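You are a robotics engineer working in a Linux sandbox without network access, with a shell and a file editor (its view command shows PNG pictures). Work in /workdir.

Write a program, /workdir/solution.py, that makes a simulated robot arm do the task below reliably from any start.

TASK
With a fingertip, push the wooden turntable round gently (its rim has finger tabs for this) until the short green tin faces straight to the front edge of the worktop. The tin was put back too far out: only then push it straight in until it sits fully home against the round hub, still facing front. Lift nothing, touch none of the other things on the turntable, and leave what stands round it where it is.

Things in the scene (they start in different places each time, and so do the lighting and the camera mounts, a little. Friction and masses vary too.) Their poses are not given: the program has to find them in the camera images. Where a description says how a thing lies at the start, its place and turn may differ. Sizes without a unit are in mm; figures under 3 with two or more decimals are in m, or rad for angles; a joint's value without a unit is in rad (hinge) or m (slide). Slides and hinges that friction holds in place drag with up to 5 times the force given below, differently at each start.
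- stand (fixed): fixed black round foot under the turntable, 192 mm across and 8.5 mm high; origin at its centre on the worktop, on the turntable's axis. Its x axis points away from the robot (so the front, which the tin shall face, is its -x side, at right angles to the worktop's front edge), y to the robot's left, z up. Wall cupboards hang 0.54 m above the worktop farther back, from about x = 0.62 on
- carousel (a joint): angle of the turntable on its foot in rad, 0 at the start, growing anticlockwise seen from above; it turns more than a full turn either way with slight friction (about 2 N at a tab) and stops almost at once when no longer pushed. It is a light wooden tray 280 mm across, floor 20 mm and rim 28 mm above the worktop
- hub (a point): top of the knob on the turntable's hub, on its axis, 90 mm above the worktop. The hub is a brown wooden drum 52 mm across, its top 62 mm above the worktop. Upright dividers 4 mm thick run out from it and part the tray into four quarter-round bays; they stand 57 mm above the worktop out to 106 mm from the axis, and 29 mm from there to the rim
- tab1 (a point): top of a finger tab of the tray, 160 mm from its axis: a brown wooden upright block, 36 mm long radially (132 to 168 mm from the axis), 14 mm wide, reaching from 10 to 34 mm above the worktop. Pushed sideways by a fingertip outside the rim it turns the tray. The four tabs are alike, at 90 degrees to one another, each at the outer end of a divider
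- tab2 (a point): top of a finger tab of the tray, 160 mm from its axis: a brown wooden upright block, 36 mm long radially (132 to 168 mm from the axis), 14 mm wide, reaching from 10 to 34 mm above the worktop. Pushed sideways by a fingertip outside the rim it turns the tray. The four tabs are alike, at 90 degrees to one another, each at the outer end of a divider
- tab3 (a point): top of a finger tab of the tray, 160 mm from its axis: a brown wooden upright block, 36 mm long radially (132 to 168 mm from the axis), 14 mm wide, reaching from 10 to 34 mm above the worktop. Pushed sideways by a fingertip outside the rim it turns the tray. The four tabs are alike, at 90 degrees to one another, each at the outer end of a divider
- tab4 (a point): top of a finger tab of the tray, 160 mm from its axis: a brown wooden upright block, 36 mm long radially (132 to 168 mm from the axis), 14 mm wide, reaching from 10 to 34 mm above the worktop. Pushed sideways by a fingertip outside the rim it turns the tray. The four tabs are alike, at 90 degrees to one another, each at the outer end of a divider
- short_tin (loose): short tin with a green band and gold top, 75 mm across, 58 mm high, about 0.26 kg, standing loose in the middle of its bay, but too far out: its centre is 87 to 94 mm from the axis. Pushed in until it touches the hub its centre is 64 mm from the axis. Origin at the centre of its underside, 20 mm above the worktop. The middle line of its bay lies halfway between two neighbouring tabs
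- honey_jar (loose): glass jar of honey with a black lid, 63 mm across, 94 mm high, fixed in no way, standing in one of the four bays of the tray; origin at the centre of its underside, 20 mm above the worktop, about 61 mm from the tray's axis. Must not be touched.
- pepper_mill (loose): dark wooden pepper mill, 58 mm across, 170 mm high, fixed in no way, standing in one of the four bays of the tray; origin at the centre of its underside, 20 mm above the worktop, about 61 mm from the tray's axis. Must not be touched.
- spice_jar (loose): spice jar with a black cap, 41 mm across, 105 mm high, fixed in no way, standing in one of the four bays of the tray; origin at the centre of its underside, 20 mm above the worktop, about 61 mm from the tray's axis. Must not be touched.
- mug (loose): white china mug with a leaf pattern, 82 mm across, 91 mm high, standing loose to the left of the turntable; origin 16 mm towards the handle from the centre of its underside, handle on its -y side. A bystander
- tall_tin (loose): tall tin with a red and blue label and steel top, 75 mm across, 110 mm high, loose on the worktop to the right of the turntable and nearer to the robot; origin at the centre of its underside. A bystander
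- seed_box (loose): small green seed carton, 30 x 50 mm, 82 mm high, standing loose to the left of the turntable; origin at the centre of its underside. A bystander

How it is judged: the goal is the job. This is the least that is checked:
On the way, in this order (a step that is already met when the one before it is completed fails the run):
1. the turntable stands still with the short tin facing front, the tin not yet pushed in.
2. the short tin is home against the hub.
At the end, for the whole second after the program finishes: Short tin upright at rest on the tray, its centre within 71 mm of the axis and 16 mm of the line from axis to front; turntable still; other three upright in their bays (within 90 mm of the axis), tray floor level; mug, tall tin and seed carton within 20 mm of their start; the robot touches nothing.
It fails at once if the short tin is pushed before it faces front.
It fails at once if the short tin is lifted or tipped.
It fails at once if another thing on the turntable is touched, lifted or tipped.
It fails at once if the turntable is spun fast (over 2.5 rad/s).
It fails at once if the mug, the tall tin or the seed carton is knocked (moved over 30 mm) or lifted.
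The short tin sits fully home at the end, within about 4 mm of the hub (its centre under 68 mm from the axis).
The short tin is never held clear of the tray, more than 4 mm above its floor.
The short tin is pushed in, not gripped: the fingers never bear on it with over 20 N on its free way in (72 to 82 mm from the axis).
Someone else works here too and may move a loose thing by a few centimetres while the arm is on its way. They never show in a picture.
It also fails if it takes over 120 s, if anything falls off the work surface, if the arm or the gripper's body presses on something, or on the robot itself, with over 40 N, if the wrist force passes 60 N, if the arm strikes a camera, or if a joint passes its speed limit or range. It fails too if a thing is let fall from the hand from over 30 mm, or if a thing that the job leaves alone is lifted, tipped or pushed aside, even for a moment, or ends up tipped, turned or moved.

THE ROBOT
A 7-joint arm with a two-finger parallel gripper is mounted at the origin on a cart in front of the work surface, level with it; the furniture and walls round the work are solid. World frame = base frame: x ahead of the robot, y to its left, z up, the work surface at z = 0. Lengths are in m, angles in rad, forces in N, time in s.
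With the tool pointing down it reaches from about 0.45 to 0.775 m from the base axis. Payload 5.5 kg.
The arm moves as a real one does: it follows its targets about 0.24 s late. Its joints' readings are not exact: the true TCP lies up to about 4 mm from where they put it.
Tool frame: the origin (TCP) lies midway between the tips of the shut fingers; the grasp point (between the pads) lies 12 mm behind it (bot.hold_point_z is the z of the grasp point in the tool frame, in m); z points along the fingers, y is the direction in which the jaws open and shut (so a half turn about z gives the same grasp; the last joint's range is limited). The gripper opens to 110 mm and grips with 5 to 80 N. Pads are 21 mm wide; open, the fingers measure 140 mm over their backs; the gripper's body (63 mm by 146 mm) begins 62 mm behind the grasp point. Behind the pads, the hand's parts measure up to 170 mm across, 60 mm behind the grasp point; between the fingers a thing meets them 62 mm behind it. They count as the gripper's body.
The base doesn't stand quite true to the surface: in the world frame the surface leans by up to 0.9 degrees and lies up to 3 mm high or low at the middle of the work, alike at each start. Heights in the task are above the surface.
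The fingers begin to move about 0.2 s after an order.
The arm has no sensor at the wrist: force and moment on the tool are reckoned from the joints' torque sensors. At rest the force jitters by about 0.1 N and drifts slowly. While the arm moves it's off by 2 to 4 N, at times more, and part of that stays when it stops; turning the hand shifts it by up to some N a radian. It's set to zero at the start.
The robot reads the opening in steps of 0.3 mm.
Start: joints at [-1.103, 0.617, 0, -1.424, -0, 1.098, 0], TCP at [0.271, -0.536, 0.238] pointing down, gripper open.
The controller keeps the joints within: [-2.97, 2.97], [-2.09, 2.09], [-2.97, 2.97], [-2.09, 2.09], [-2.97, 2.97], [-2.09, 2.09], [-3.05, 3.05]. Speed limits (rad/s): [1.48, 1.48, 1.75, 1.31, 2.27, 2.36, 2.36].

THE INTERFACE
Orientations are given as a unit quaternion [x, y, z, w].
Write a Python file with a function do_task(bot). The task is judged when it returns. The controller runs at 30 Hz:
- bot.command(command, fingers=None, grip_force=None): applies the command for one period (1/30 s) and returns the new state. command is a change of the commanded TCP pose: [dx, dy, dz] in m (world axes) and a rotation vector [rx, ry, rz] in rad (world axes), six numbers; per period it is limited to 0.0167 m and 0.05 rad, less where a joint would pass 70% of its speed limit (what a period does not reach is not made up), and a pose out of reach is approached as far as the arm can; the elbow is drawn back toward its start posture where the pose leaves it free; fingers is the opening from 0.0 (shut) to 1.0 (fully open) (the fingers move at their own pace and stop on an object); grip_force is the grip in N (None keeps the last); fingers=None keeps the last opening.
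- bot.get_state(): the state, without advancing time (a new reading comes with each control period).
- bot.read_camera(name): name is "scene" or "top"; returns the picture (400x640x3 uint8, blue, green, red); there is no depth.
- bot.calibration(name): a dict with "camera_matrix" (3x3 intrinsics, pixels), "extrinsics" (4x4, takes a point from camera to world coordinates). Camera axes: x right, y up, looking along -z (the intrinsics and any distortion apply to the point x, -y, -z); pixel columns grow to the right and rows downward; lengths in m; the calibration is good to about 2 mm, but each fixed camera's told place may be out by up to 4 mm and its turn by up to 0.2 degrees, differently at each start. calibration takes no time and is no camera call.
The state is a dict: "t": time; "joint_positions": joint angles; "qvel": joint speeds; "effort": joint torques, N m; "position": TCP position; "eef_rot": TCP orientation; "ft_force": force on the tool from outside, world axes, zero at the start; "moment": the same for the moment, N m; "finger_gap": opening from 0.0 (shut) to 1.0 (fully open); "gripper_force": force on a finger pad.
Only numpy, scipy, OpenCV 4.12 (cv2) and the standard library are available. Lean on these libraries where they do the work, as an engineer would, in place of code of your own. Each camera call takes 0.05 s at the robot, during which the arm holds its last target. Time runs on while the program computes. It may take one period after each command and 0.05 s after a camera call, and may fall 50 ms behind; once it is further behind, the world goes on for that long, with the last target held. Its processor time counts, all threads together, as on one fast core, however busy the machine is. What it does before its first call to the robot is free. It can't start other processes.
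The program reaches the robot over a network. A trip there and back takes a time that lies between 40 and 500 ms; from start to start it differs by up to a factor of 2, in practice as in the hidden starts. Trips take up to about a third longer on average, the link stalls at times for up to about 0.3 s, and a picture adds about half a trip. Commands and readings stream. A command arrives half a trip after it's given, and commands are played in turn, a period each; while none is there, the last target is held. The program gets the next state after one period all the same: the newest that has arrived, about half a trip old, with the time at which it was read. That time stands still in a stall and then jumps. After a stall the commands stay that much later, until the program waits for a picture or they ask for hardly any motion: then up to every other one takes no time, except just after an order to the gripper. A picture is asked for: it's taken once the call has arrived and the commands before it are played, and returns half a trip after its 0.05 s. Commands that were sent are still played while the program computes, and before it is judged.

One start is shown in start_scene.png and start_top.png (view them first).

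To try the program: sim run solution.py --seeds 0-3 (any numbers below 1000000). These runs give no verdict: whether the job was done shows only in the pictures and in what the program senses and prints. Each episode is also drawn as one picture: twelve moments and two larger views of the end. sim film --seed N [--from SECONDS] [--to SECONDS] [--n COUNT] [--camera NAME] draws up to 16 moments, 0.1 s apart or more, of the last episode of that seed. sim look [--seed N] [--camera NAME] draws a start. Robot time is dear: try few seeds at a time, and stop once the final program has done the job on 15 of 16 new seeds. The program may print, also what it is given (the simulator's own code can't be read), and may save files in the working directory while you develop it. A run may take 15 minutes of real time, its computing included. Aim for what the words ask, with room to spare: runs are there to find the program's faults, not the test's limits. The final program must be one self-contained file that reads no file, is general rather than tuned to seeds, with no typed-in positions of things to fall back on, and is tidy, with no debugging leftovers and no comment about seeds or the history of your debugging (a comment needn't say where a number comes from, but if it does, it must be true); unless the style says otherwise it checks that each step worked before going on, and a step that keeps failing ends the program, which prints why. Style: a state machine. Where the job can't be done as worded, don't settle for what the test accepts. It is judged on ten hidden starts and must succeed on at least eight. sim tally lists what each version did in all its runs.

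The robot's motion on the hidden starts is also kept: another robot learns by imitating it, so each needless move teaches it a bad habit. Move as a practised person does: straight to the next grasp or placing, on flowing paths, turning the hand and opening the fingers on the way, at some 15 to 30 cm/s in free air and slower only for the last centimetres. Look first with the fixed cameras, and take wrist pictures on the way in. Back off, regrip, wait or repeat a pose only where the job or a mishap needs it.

View /workdir/start_scene.png

View /workdir/start_top.png

```bash
cd /workdir; ls -la; sim --help; nproc; python3 -V
```

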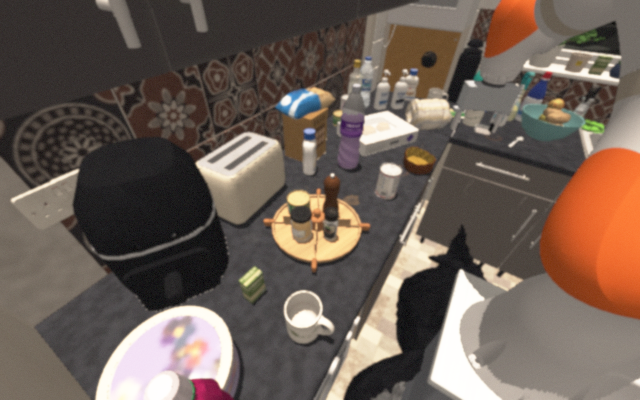

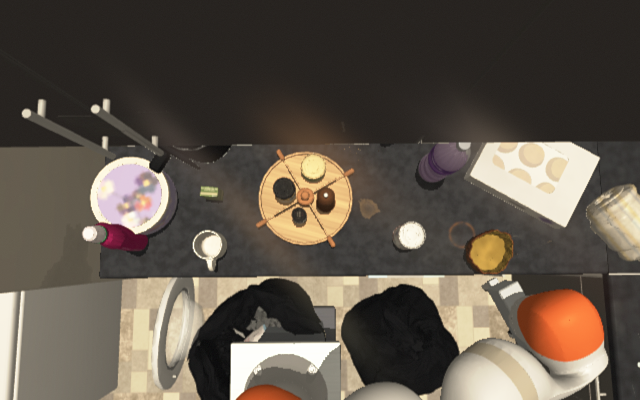

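```text
total 720
drwxr-xr-x  3 agent agent   4096 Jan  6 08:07 .
drwxr-xr-x 23 root  root    4096 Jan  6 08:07 ..
drwxr-xr-x  2 agent agent   4096 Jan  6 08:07 pics
-rw-r--r--  1 agent agent 412434 Jan  1  1970 start_scene.png
-rw-r--r--  1 agent agent 310147 Jan  1  1970 start_top.png
usage: sim [-h] {run,look,film,tally} ...

positional arguments:
  {run,look,film,tally}

options:
  -h, --help            show this help message and exit
4
Python 3.13.15
```

```bash
cd /workdir; for c in run look film tally; do sim $c --help; done; ls pics
cat > grab.py <<'E'
import numpy as np, cv2, pickle, time
def do_task(bot):
    s=bot.get_state(); print(s)
    d={}
    for n in ("top","scene"):
        c=bot.calibration(n); print(n,c)
        d[n]=(bot.read_camera(n),c)
        print(bot.get_state()['t'])
    print([a for a in dir(bot) if not a.startswith('_')], bot.hold_point_z)
    pickle.dump(d,open('grab_%d.pkl'%(time.time()*1000%1e8),'wb'))
E
sim run grab.py --seeds 0-1; ls . pics
```

```text
usage: sim run [-h] [--seeds SEEDS] [--film] program

positional arguments:
  program

options:
  -h, --help     show this help message and exit
  --seeds SEEDS
  --film
usage: sim look [-h] [--seed SEED] [--camera CAMERA]

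options:
  -h, --help       show this help message and exit
  --seed SEED
  --camera CAMERA
usage: sim film [-h] [--seed SEED] [--from START] [--to STOP] [--n N]
                [--camera CAMERA]

options:
  -h, --help       show this help message and exit
  --seed SEED
  --from START
  --to STOP
  --n N
  --camera CAMERA
usage: sim tally [-h] [program]

positional arguments:
  program

options:
  -h, --help  show this help message and exit
seed 0: ran (2.08 s)
  peaks (forces smoothed over 0.04 s; joint_speed as a share of its limit): {'wrist_N': 0.03, 'joint_speed': 0.0}
  printed:
    {'t': 0.0, 'joint_positions': array([-1.10300330e+00,  6.17298384e-01,  6.27909305e-06, -1.42439836e+00,
           -6.01848546e-08,  1.09828998e+00,  6.32562644e-06]), 'qvel': array([-0.00099426, -0.00056889, -0.00112784, -0.00014614,  0.00049014,
            0.00171377,  0.00027277]), 'effort': array([-5.65644078e-01, -6.00176759e+01, -7.51955327e-01,  2.48502973e+01,
           -6.75130707e-01, -3.44037105e-02,  3.58694578e-02]), 'position': array([ 0.27056704, -0.53556432,  0.2375118 ]), 'eef_rot': array([ 5.23967166e-01,  8.51738084e-01, -4.19195745e-04,  6.84853066e-04]), 'ft_force': array([0., 0., 0.]), 'moment': array([-0.00150537, -0.00097373, -0.00226432]), 'gripper_force': 0.0, 'finger_gap': 0.9991674208144795}
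    top {'camera_matrix': array([[469.41831614,   0.        , 315.48465725],
           [  0.        , 469.41831614, 195.1317378 ],
           [  0.        ,   0.        ,   1.        ]]), 'extrinsics': array([[ 0.00406584,  0.98884654, -0.14888248,  0.38828119],
           [-0.99996025,  0.00283903, -0.00845169, -0.10330547],
           [-0.00793474,  0.14891093,  0.98881878,  1.37950248],
           [ 0.        ,  0.        ,  0.        ,  1.        ]])}
    0.2667
    scene {'camera_matrix': array([[265.76094575,   0.        , 317.41693948],
           [  0.        , 265.76094575, 200.45546641],
           [  0.        ,   0.        ,   1.        ]]), 'extrinsics': array([[-0.90213102,  0.27083647, -0.33586787,  0.27248713],
           [-0.4305808 , -0.61485833,  0.66071886,  0.4305214 ],
           [-0.02756439,  0.74067324,  0.67129976,  0.63831071],
           [ 0.        ,  0.        ,  0.        ,  1.        ]])}
    0.6583
    ['MotionError', 'calibration', 'command', 'get_state', 'hold_point_z', 'read_camera'] -0.0125
seed 1: ran (2.02 s)
  peaks (forces smoothed over 0.04 s; joint_speed as a share of its limit): {'wrist_N': 0.03, 'joint_speed': 0.0}
  printed:
    {'t': 0.0, 'joint_positions': array([-1.10299934e+00,  6.17302017e-01,  7.50963568e-07, -1.42440231e+00,
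            1.05959223e-06,  1.09830047e+00, -1.50947966e-06]), 'qvel': array([-0.00082774, -0.00014598,  0.00104477,  0.000839  ,  0.00063308,
            0.00084938,  0.00059902]), 'effort': array([-5.60393790e-01, -5.99786088e+01, -7.33174334e-01,  2.48968023e+01,
           -6.40330206e-01, -1.93991965e-02,  3.52577716e-02]), 'position': array([ 0.27056428, -0.53555983,  0.23750821]), 'eef_rot': array([ 5.23964280e-01,  8.51739868e-01, -4.15404219e-04,  6.76581636e-04]), 'ft_force': array([0., 0., 0.]), 'moment': array([ 0.00223445, -0.00511233,  0.00151253]), 'gripper_force': 0.0, 'finger_gap': 0.9991674208144795}
    top {'camera_matrix': array([[469.41831614,   0.        , 315.48465725],
           [  0.        , 469.41831614, 195.1317378 ],
           [  0.        ,   0.        ,   1.        ]]), 'extrinsics': array([[-0.01926136,  0.99205366, -0.12433232,  0.39054484],
           [-0.99980378, -0.01968706, -0.00219599, -0.114721  ],
           [-0.00462628,  0.12426563,  0.9922382 ,  1.37650089],
           [ 0.        ,  0.        ,  0.        ,  1.        ]])}
    0.2417
    scene {'camera_matrix': array([[265.76094575,   0.        , 317.41693948],
           [  0.        , 265.76094575, 200.45546641],
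           [  0.        ,   0.        ,   1.        ]]), 'extrinsics': array([[-0.87469101,  0.31949307, -0.36447197,  0.28777085],
           [-0.48451701, -0.59594389,  0.64038594,  0.44827405],
           [-0.01260597,  0.73673269,  0.67606659,  0.64314825],
           [ 0.        ,  0.        ,  0.        ,  1.        ]])}
    0.6167
    ['MotionError', 'calibration', 'command', 'get_state', 'hold_point_z', 'read_camera'] -0.0125
2 run
.:
grab.py
grab_22877575.pkl
grab_22877603.pkl
pics
start_scene.png
start_top.png

pics:
```

```bash
cd /workdir; mkdir -p data; rm grab_*.pkl
cat > grab.py <<'E'
import pickle, glob
def do_task(bot):
    d={n:(bot.read_camera(n),bot.calibration(n)) for n in ("top","scene")}
    k='%.5f'%d['top'][1]['extrinsics'][0,3]
    print(k)
    pickle.dump(d,open('data/g_%s.pkl'%k,'wb'))
E
sim run grab.py --seeds 0-11 > grab.log; python3 - <<'E'
import re,os
t=open('grab.log').read()
for s,k in re.findall(r'seed (\d+):.*?printed:\s+([\d.]+)',t,re.S): os.rename(f'data/g_{k}.pkl',f'data/s{int(s)}.pkl')
import pickle,cv2,numpy as np
T=[];S=[]
for i in range(12):
    d=pickle.load(open(f'data/s{i}.pkl','rb'))
    T.append(cv2.resize(d['top'][0][120:290,180:450],None,fx=2.4,fy=2.4,interpolation=cv2.INTER_CUBIC))
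    S.append(cv2.resize(d['scene'][0][150:320,200:470],None,fx=2.4,fy=2.4,interpolation=cv2.INTER_CUBIC))
for n,L in(('T',T),('S',S)): cv2.imwrite(f'm{n}.png',np.vstack([np.hstack(L[i:i+3]) for i in range(0,12,3)]))
E
ls data pics
```

View /workdir/mT.png

View /workdir/mS.png

```text
data:
s0.pkl
s1.pkl
s10.pkl
s11.pkl
s2.pkl
s3.pkl
s4.pkl
s5.pkl
s6.pkl
s7.pkl
s8.pkl
s9.pkl

pics:
```

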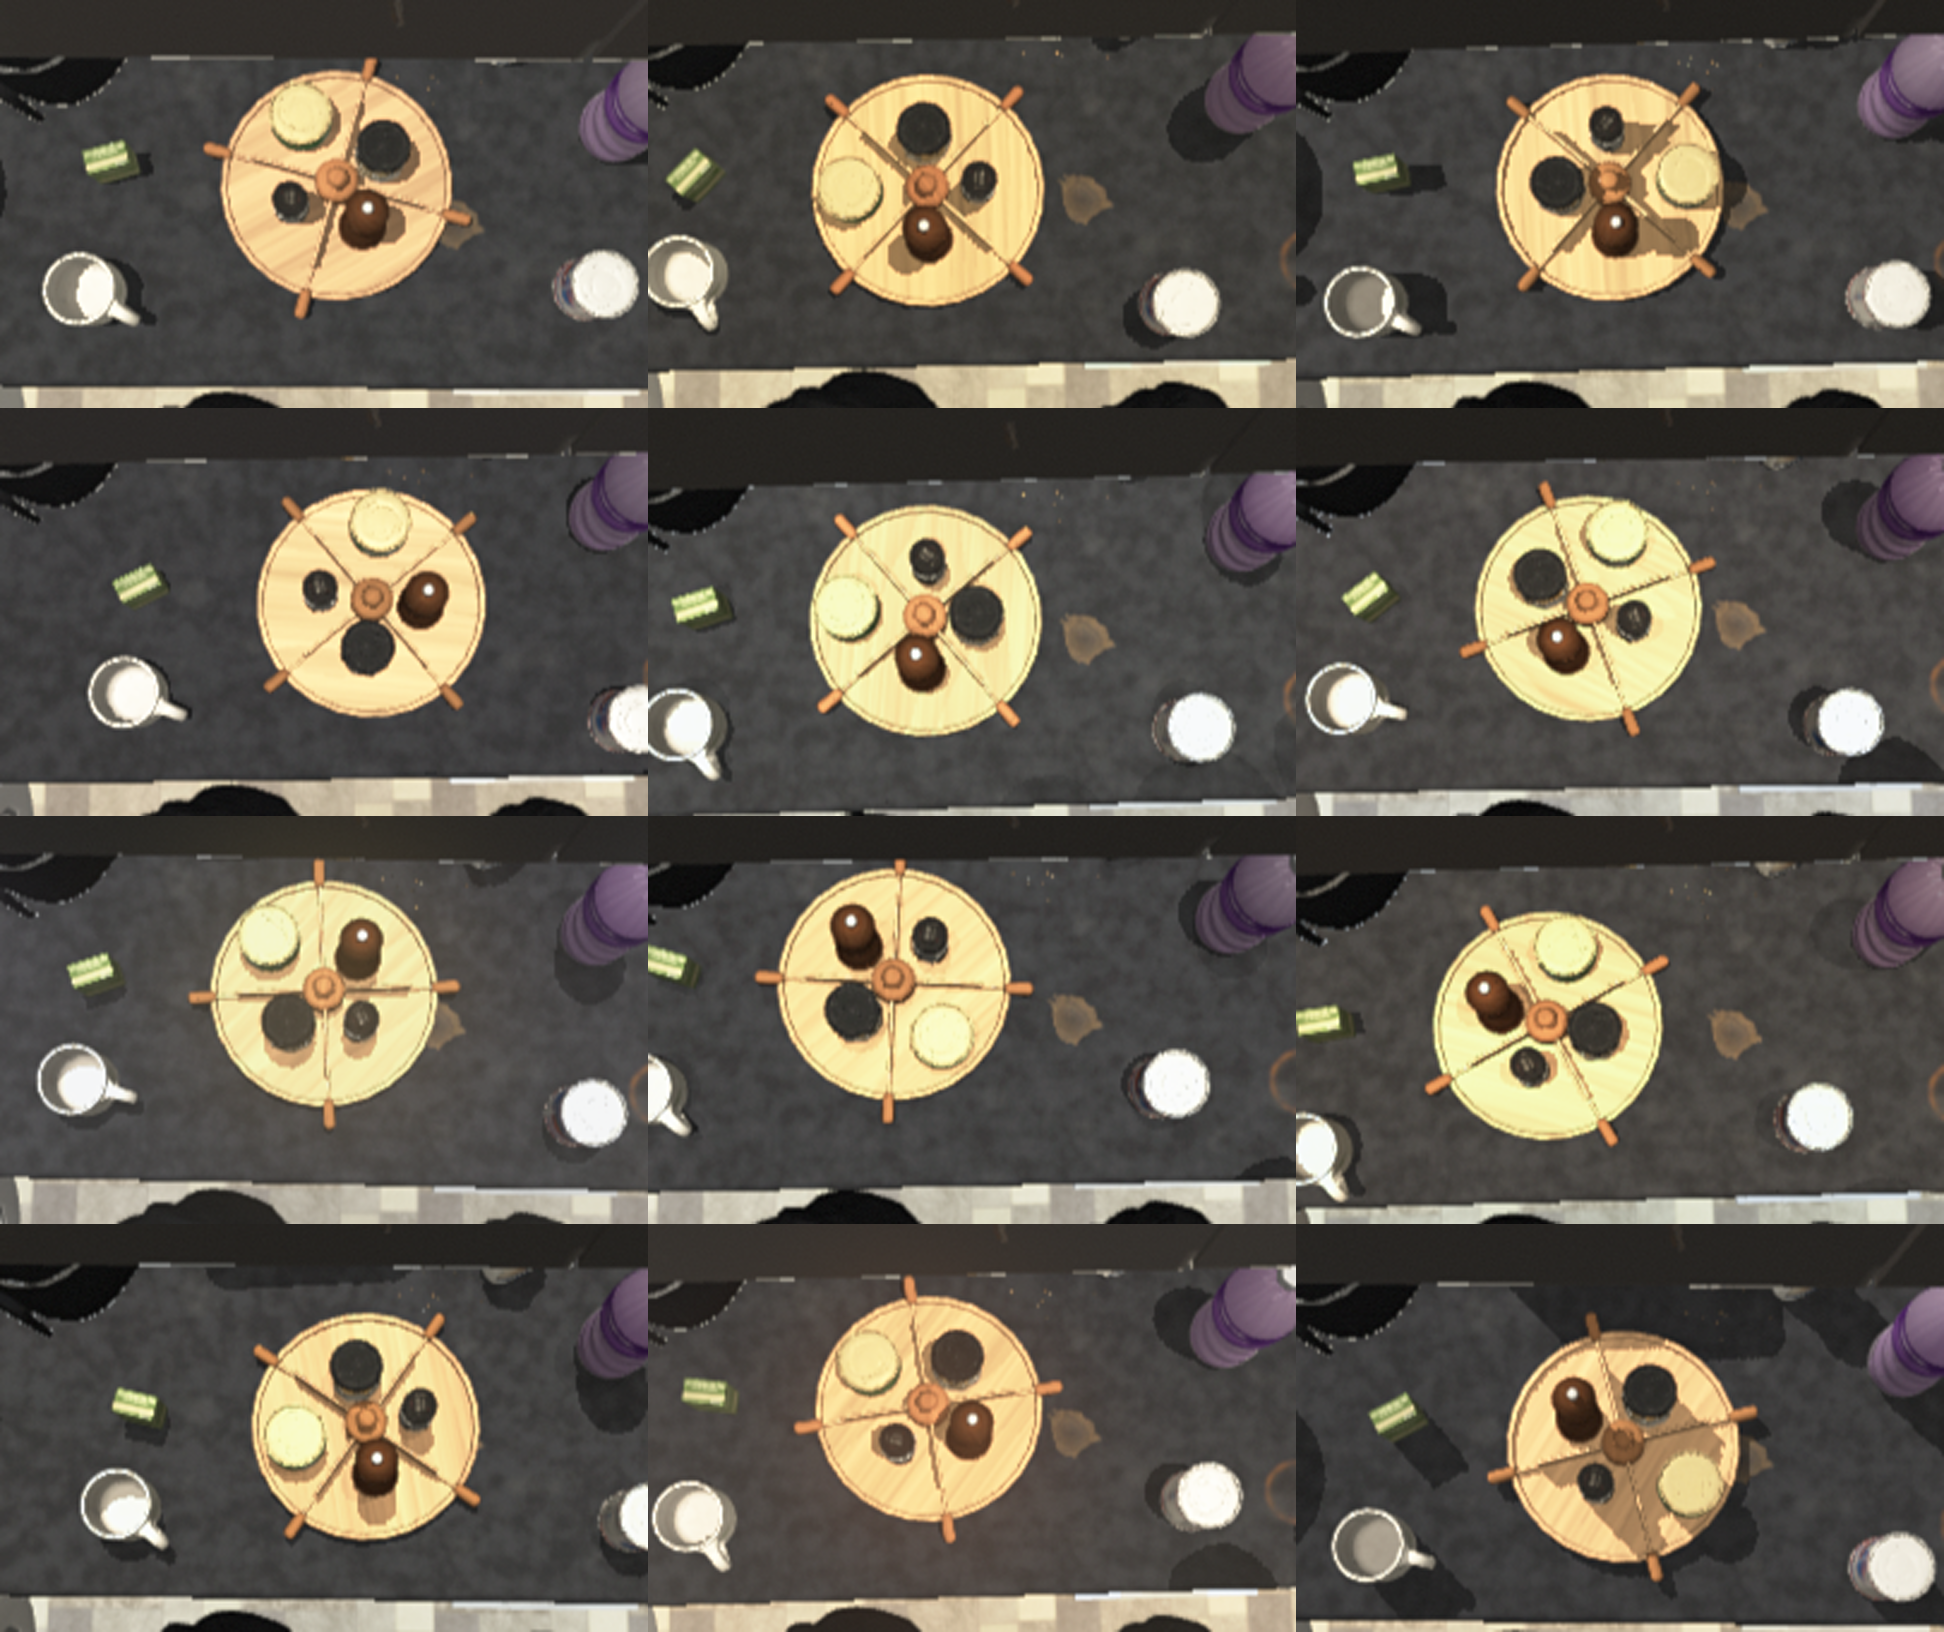

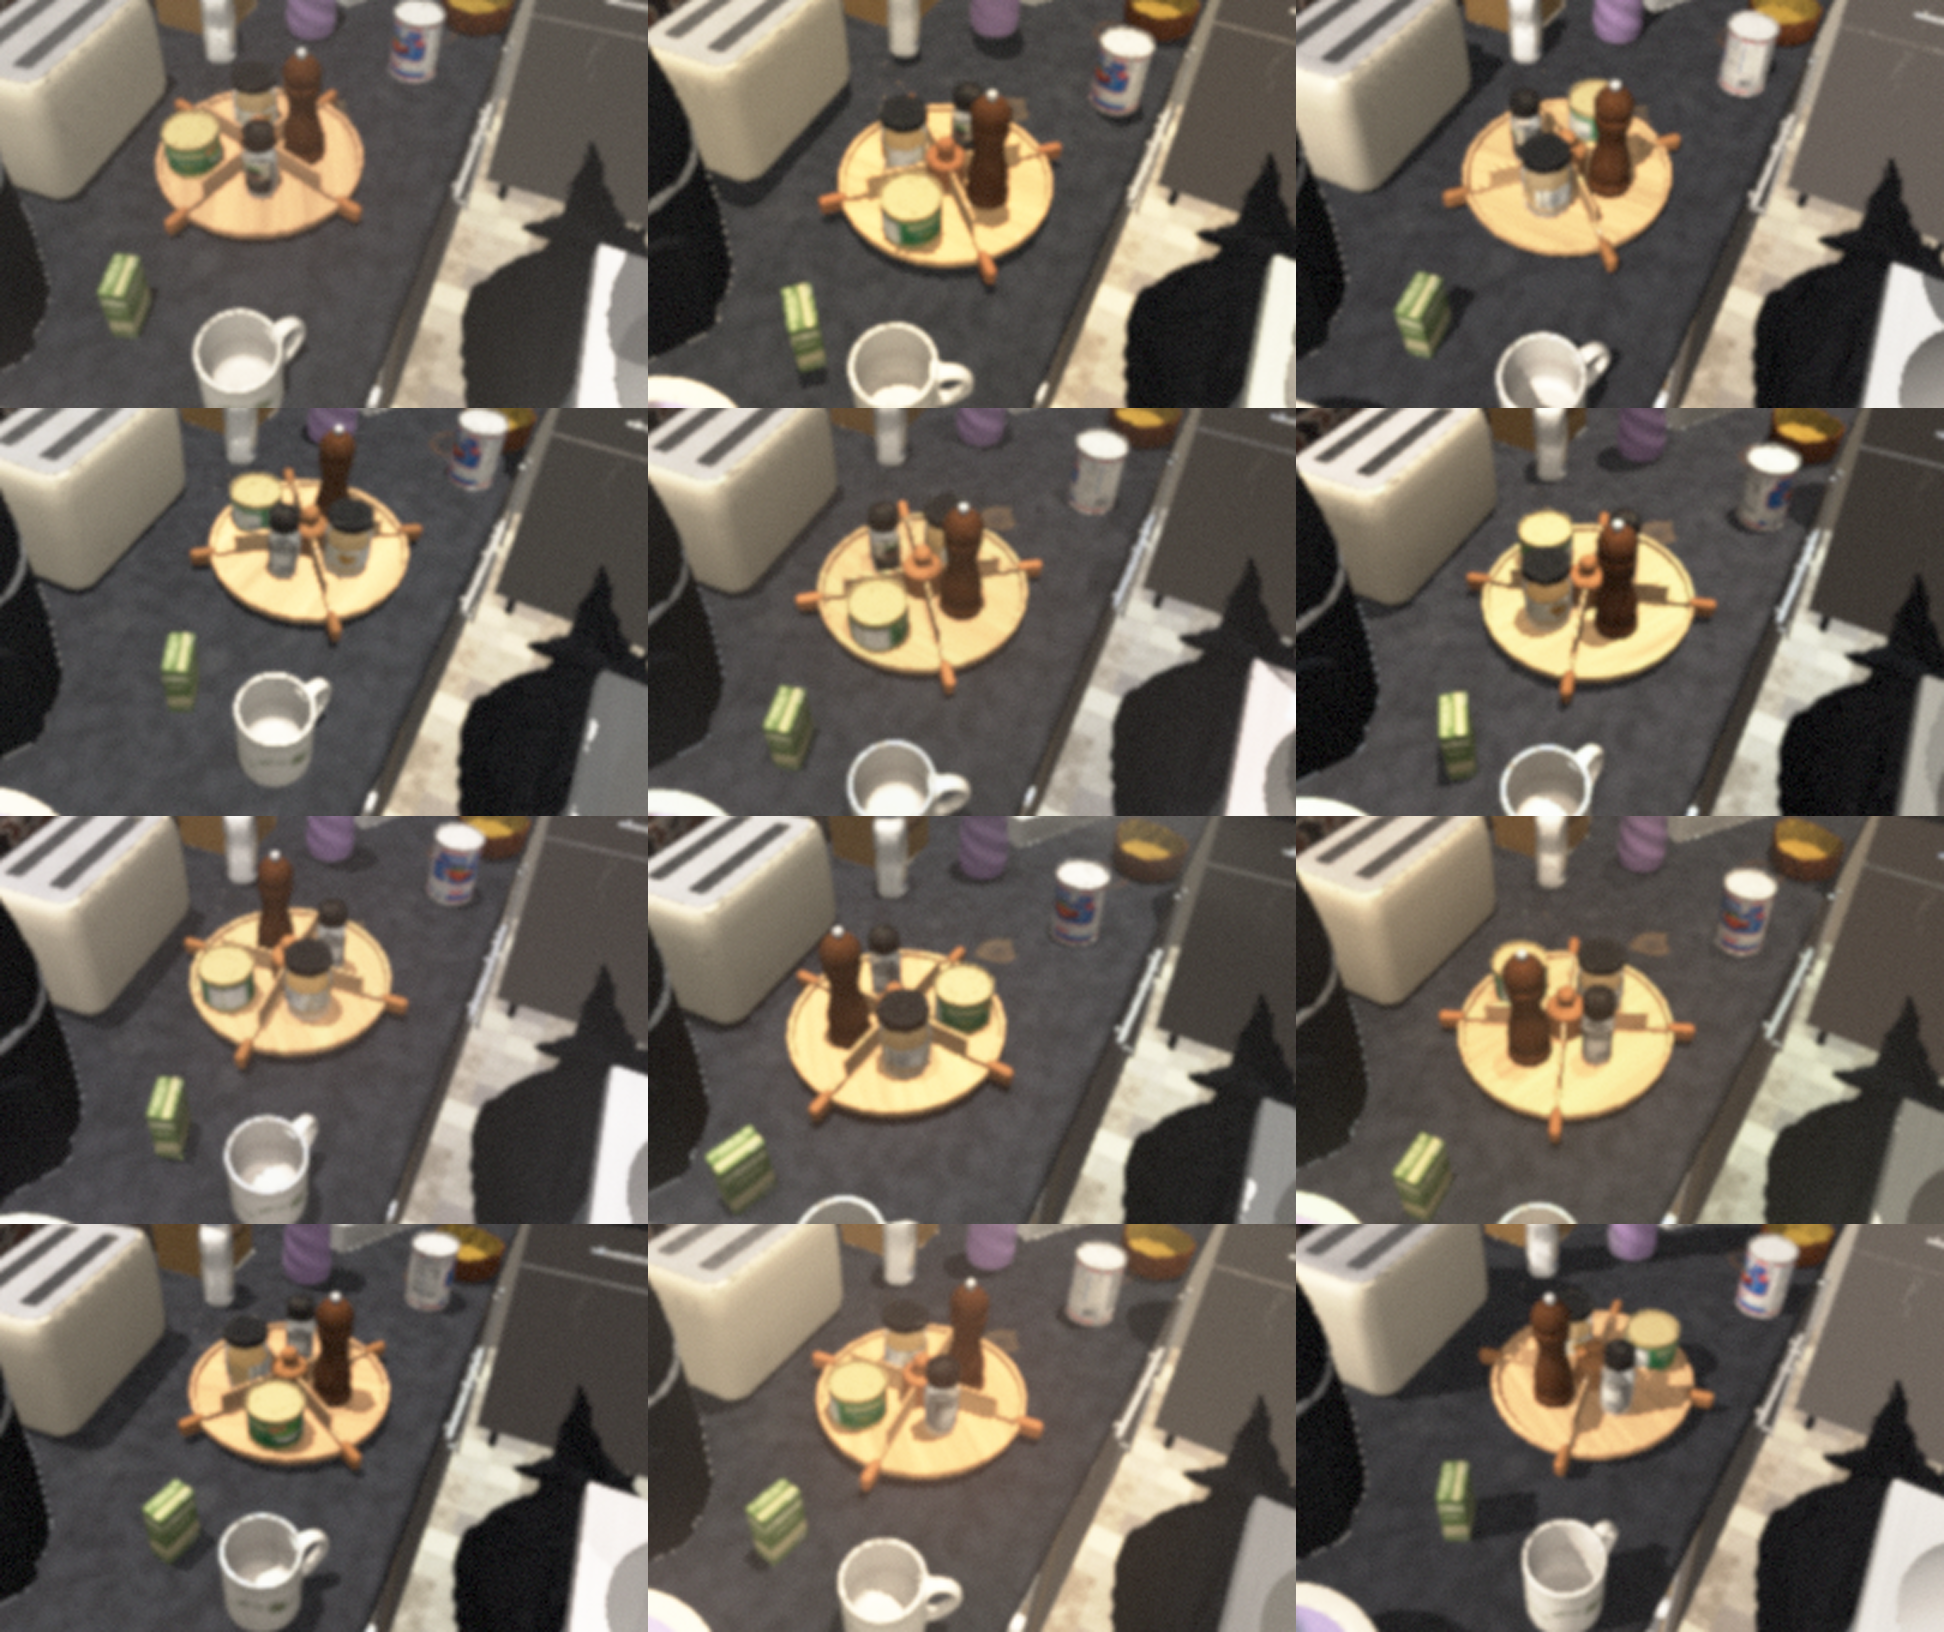

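```bash
cd /workdir; cat > util.py <<'E'
import pickle,cv2,numpy as np
def load(i): return pickle.load(open(f'data/s{i}.pkl','rb'))
def proj(c,P):
    P=np.asarray(P,float);E=c['extrinsics'];q=(P-E[:3,3])@E[:3,:3]*[1,-1,-1]
    q=q@c['camera_matrix'].T;return q[...,:2]/q[...,2:]
def rect(im,c,z,x0,x1,y0,y1,s):
    X,Y=np.meshgrid(np.arange(x1,x0,-s),np.arange(y1,y0,-s),indexing='ij')
    uv=proj(c,np.dstack([X,Y,np.full_like(X,z)])).astype(np.float32)
    return cv2.remap(im,uv[...,0],uv[...,1],cv2.INTER_CUBIC)
E
python3 - <<'E'
from util import *
d=load(3);o=[]
for n in('top','scene'):
    r=rect(*d[n],0.0,0.2,1.0,-0.8,0.6,0.001)
    for x in np.arange(.2,1.01,.1): cv2.line(r,(0,int((1-x)*1000)),(1400,int((1-x)*1000)),(0,255,0),1);cv2.putText(r,'%.1f'%x,(0,int((1-x)*1000)),0,.5,(0,255,255))
    for y in np.arange(-.8,.61,.1): cv2.line(r,(int((.6-y)*1000),0),(int((.6-y)*1000),800),(0,255,0),1);cv2.putText(r,'%.1f'%y,(int((.6-y)*1000),15),0,.5,(0,255,255))
    o.append(r)
cv2.imwrite('r.png',np.vstack(o))
cv2.imwrite('big.png',cv2.resize(d['scene'][0],None,fx=2.5,fy=2.5,interpolation=cv2.INTER_CUBIC))
E
```

View /workdir/r.png

View /workdir/big.png

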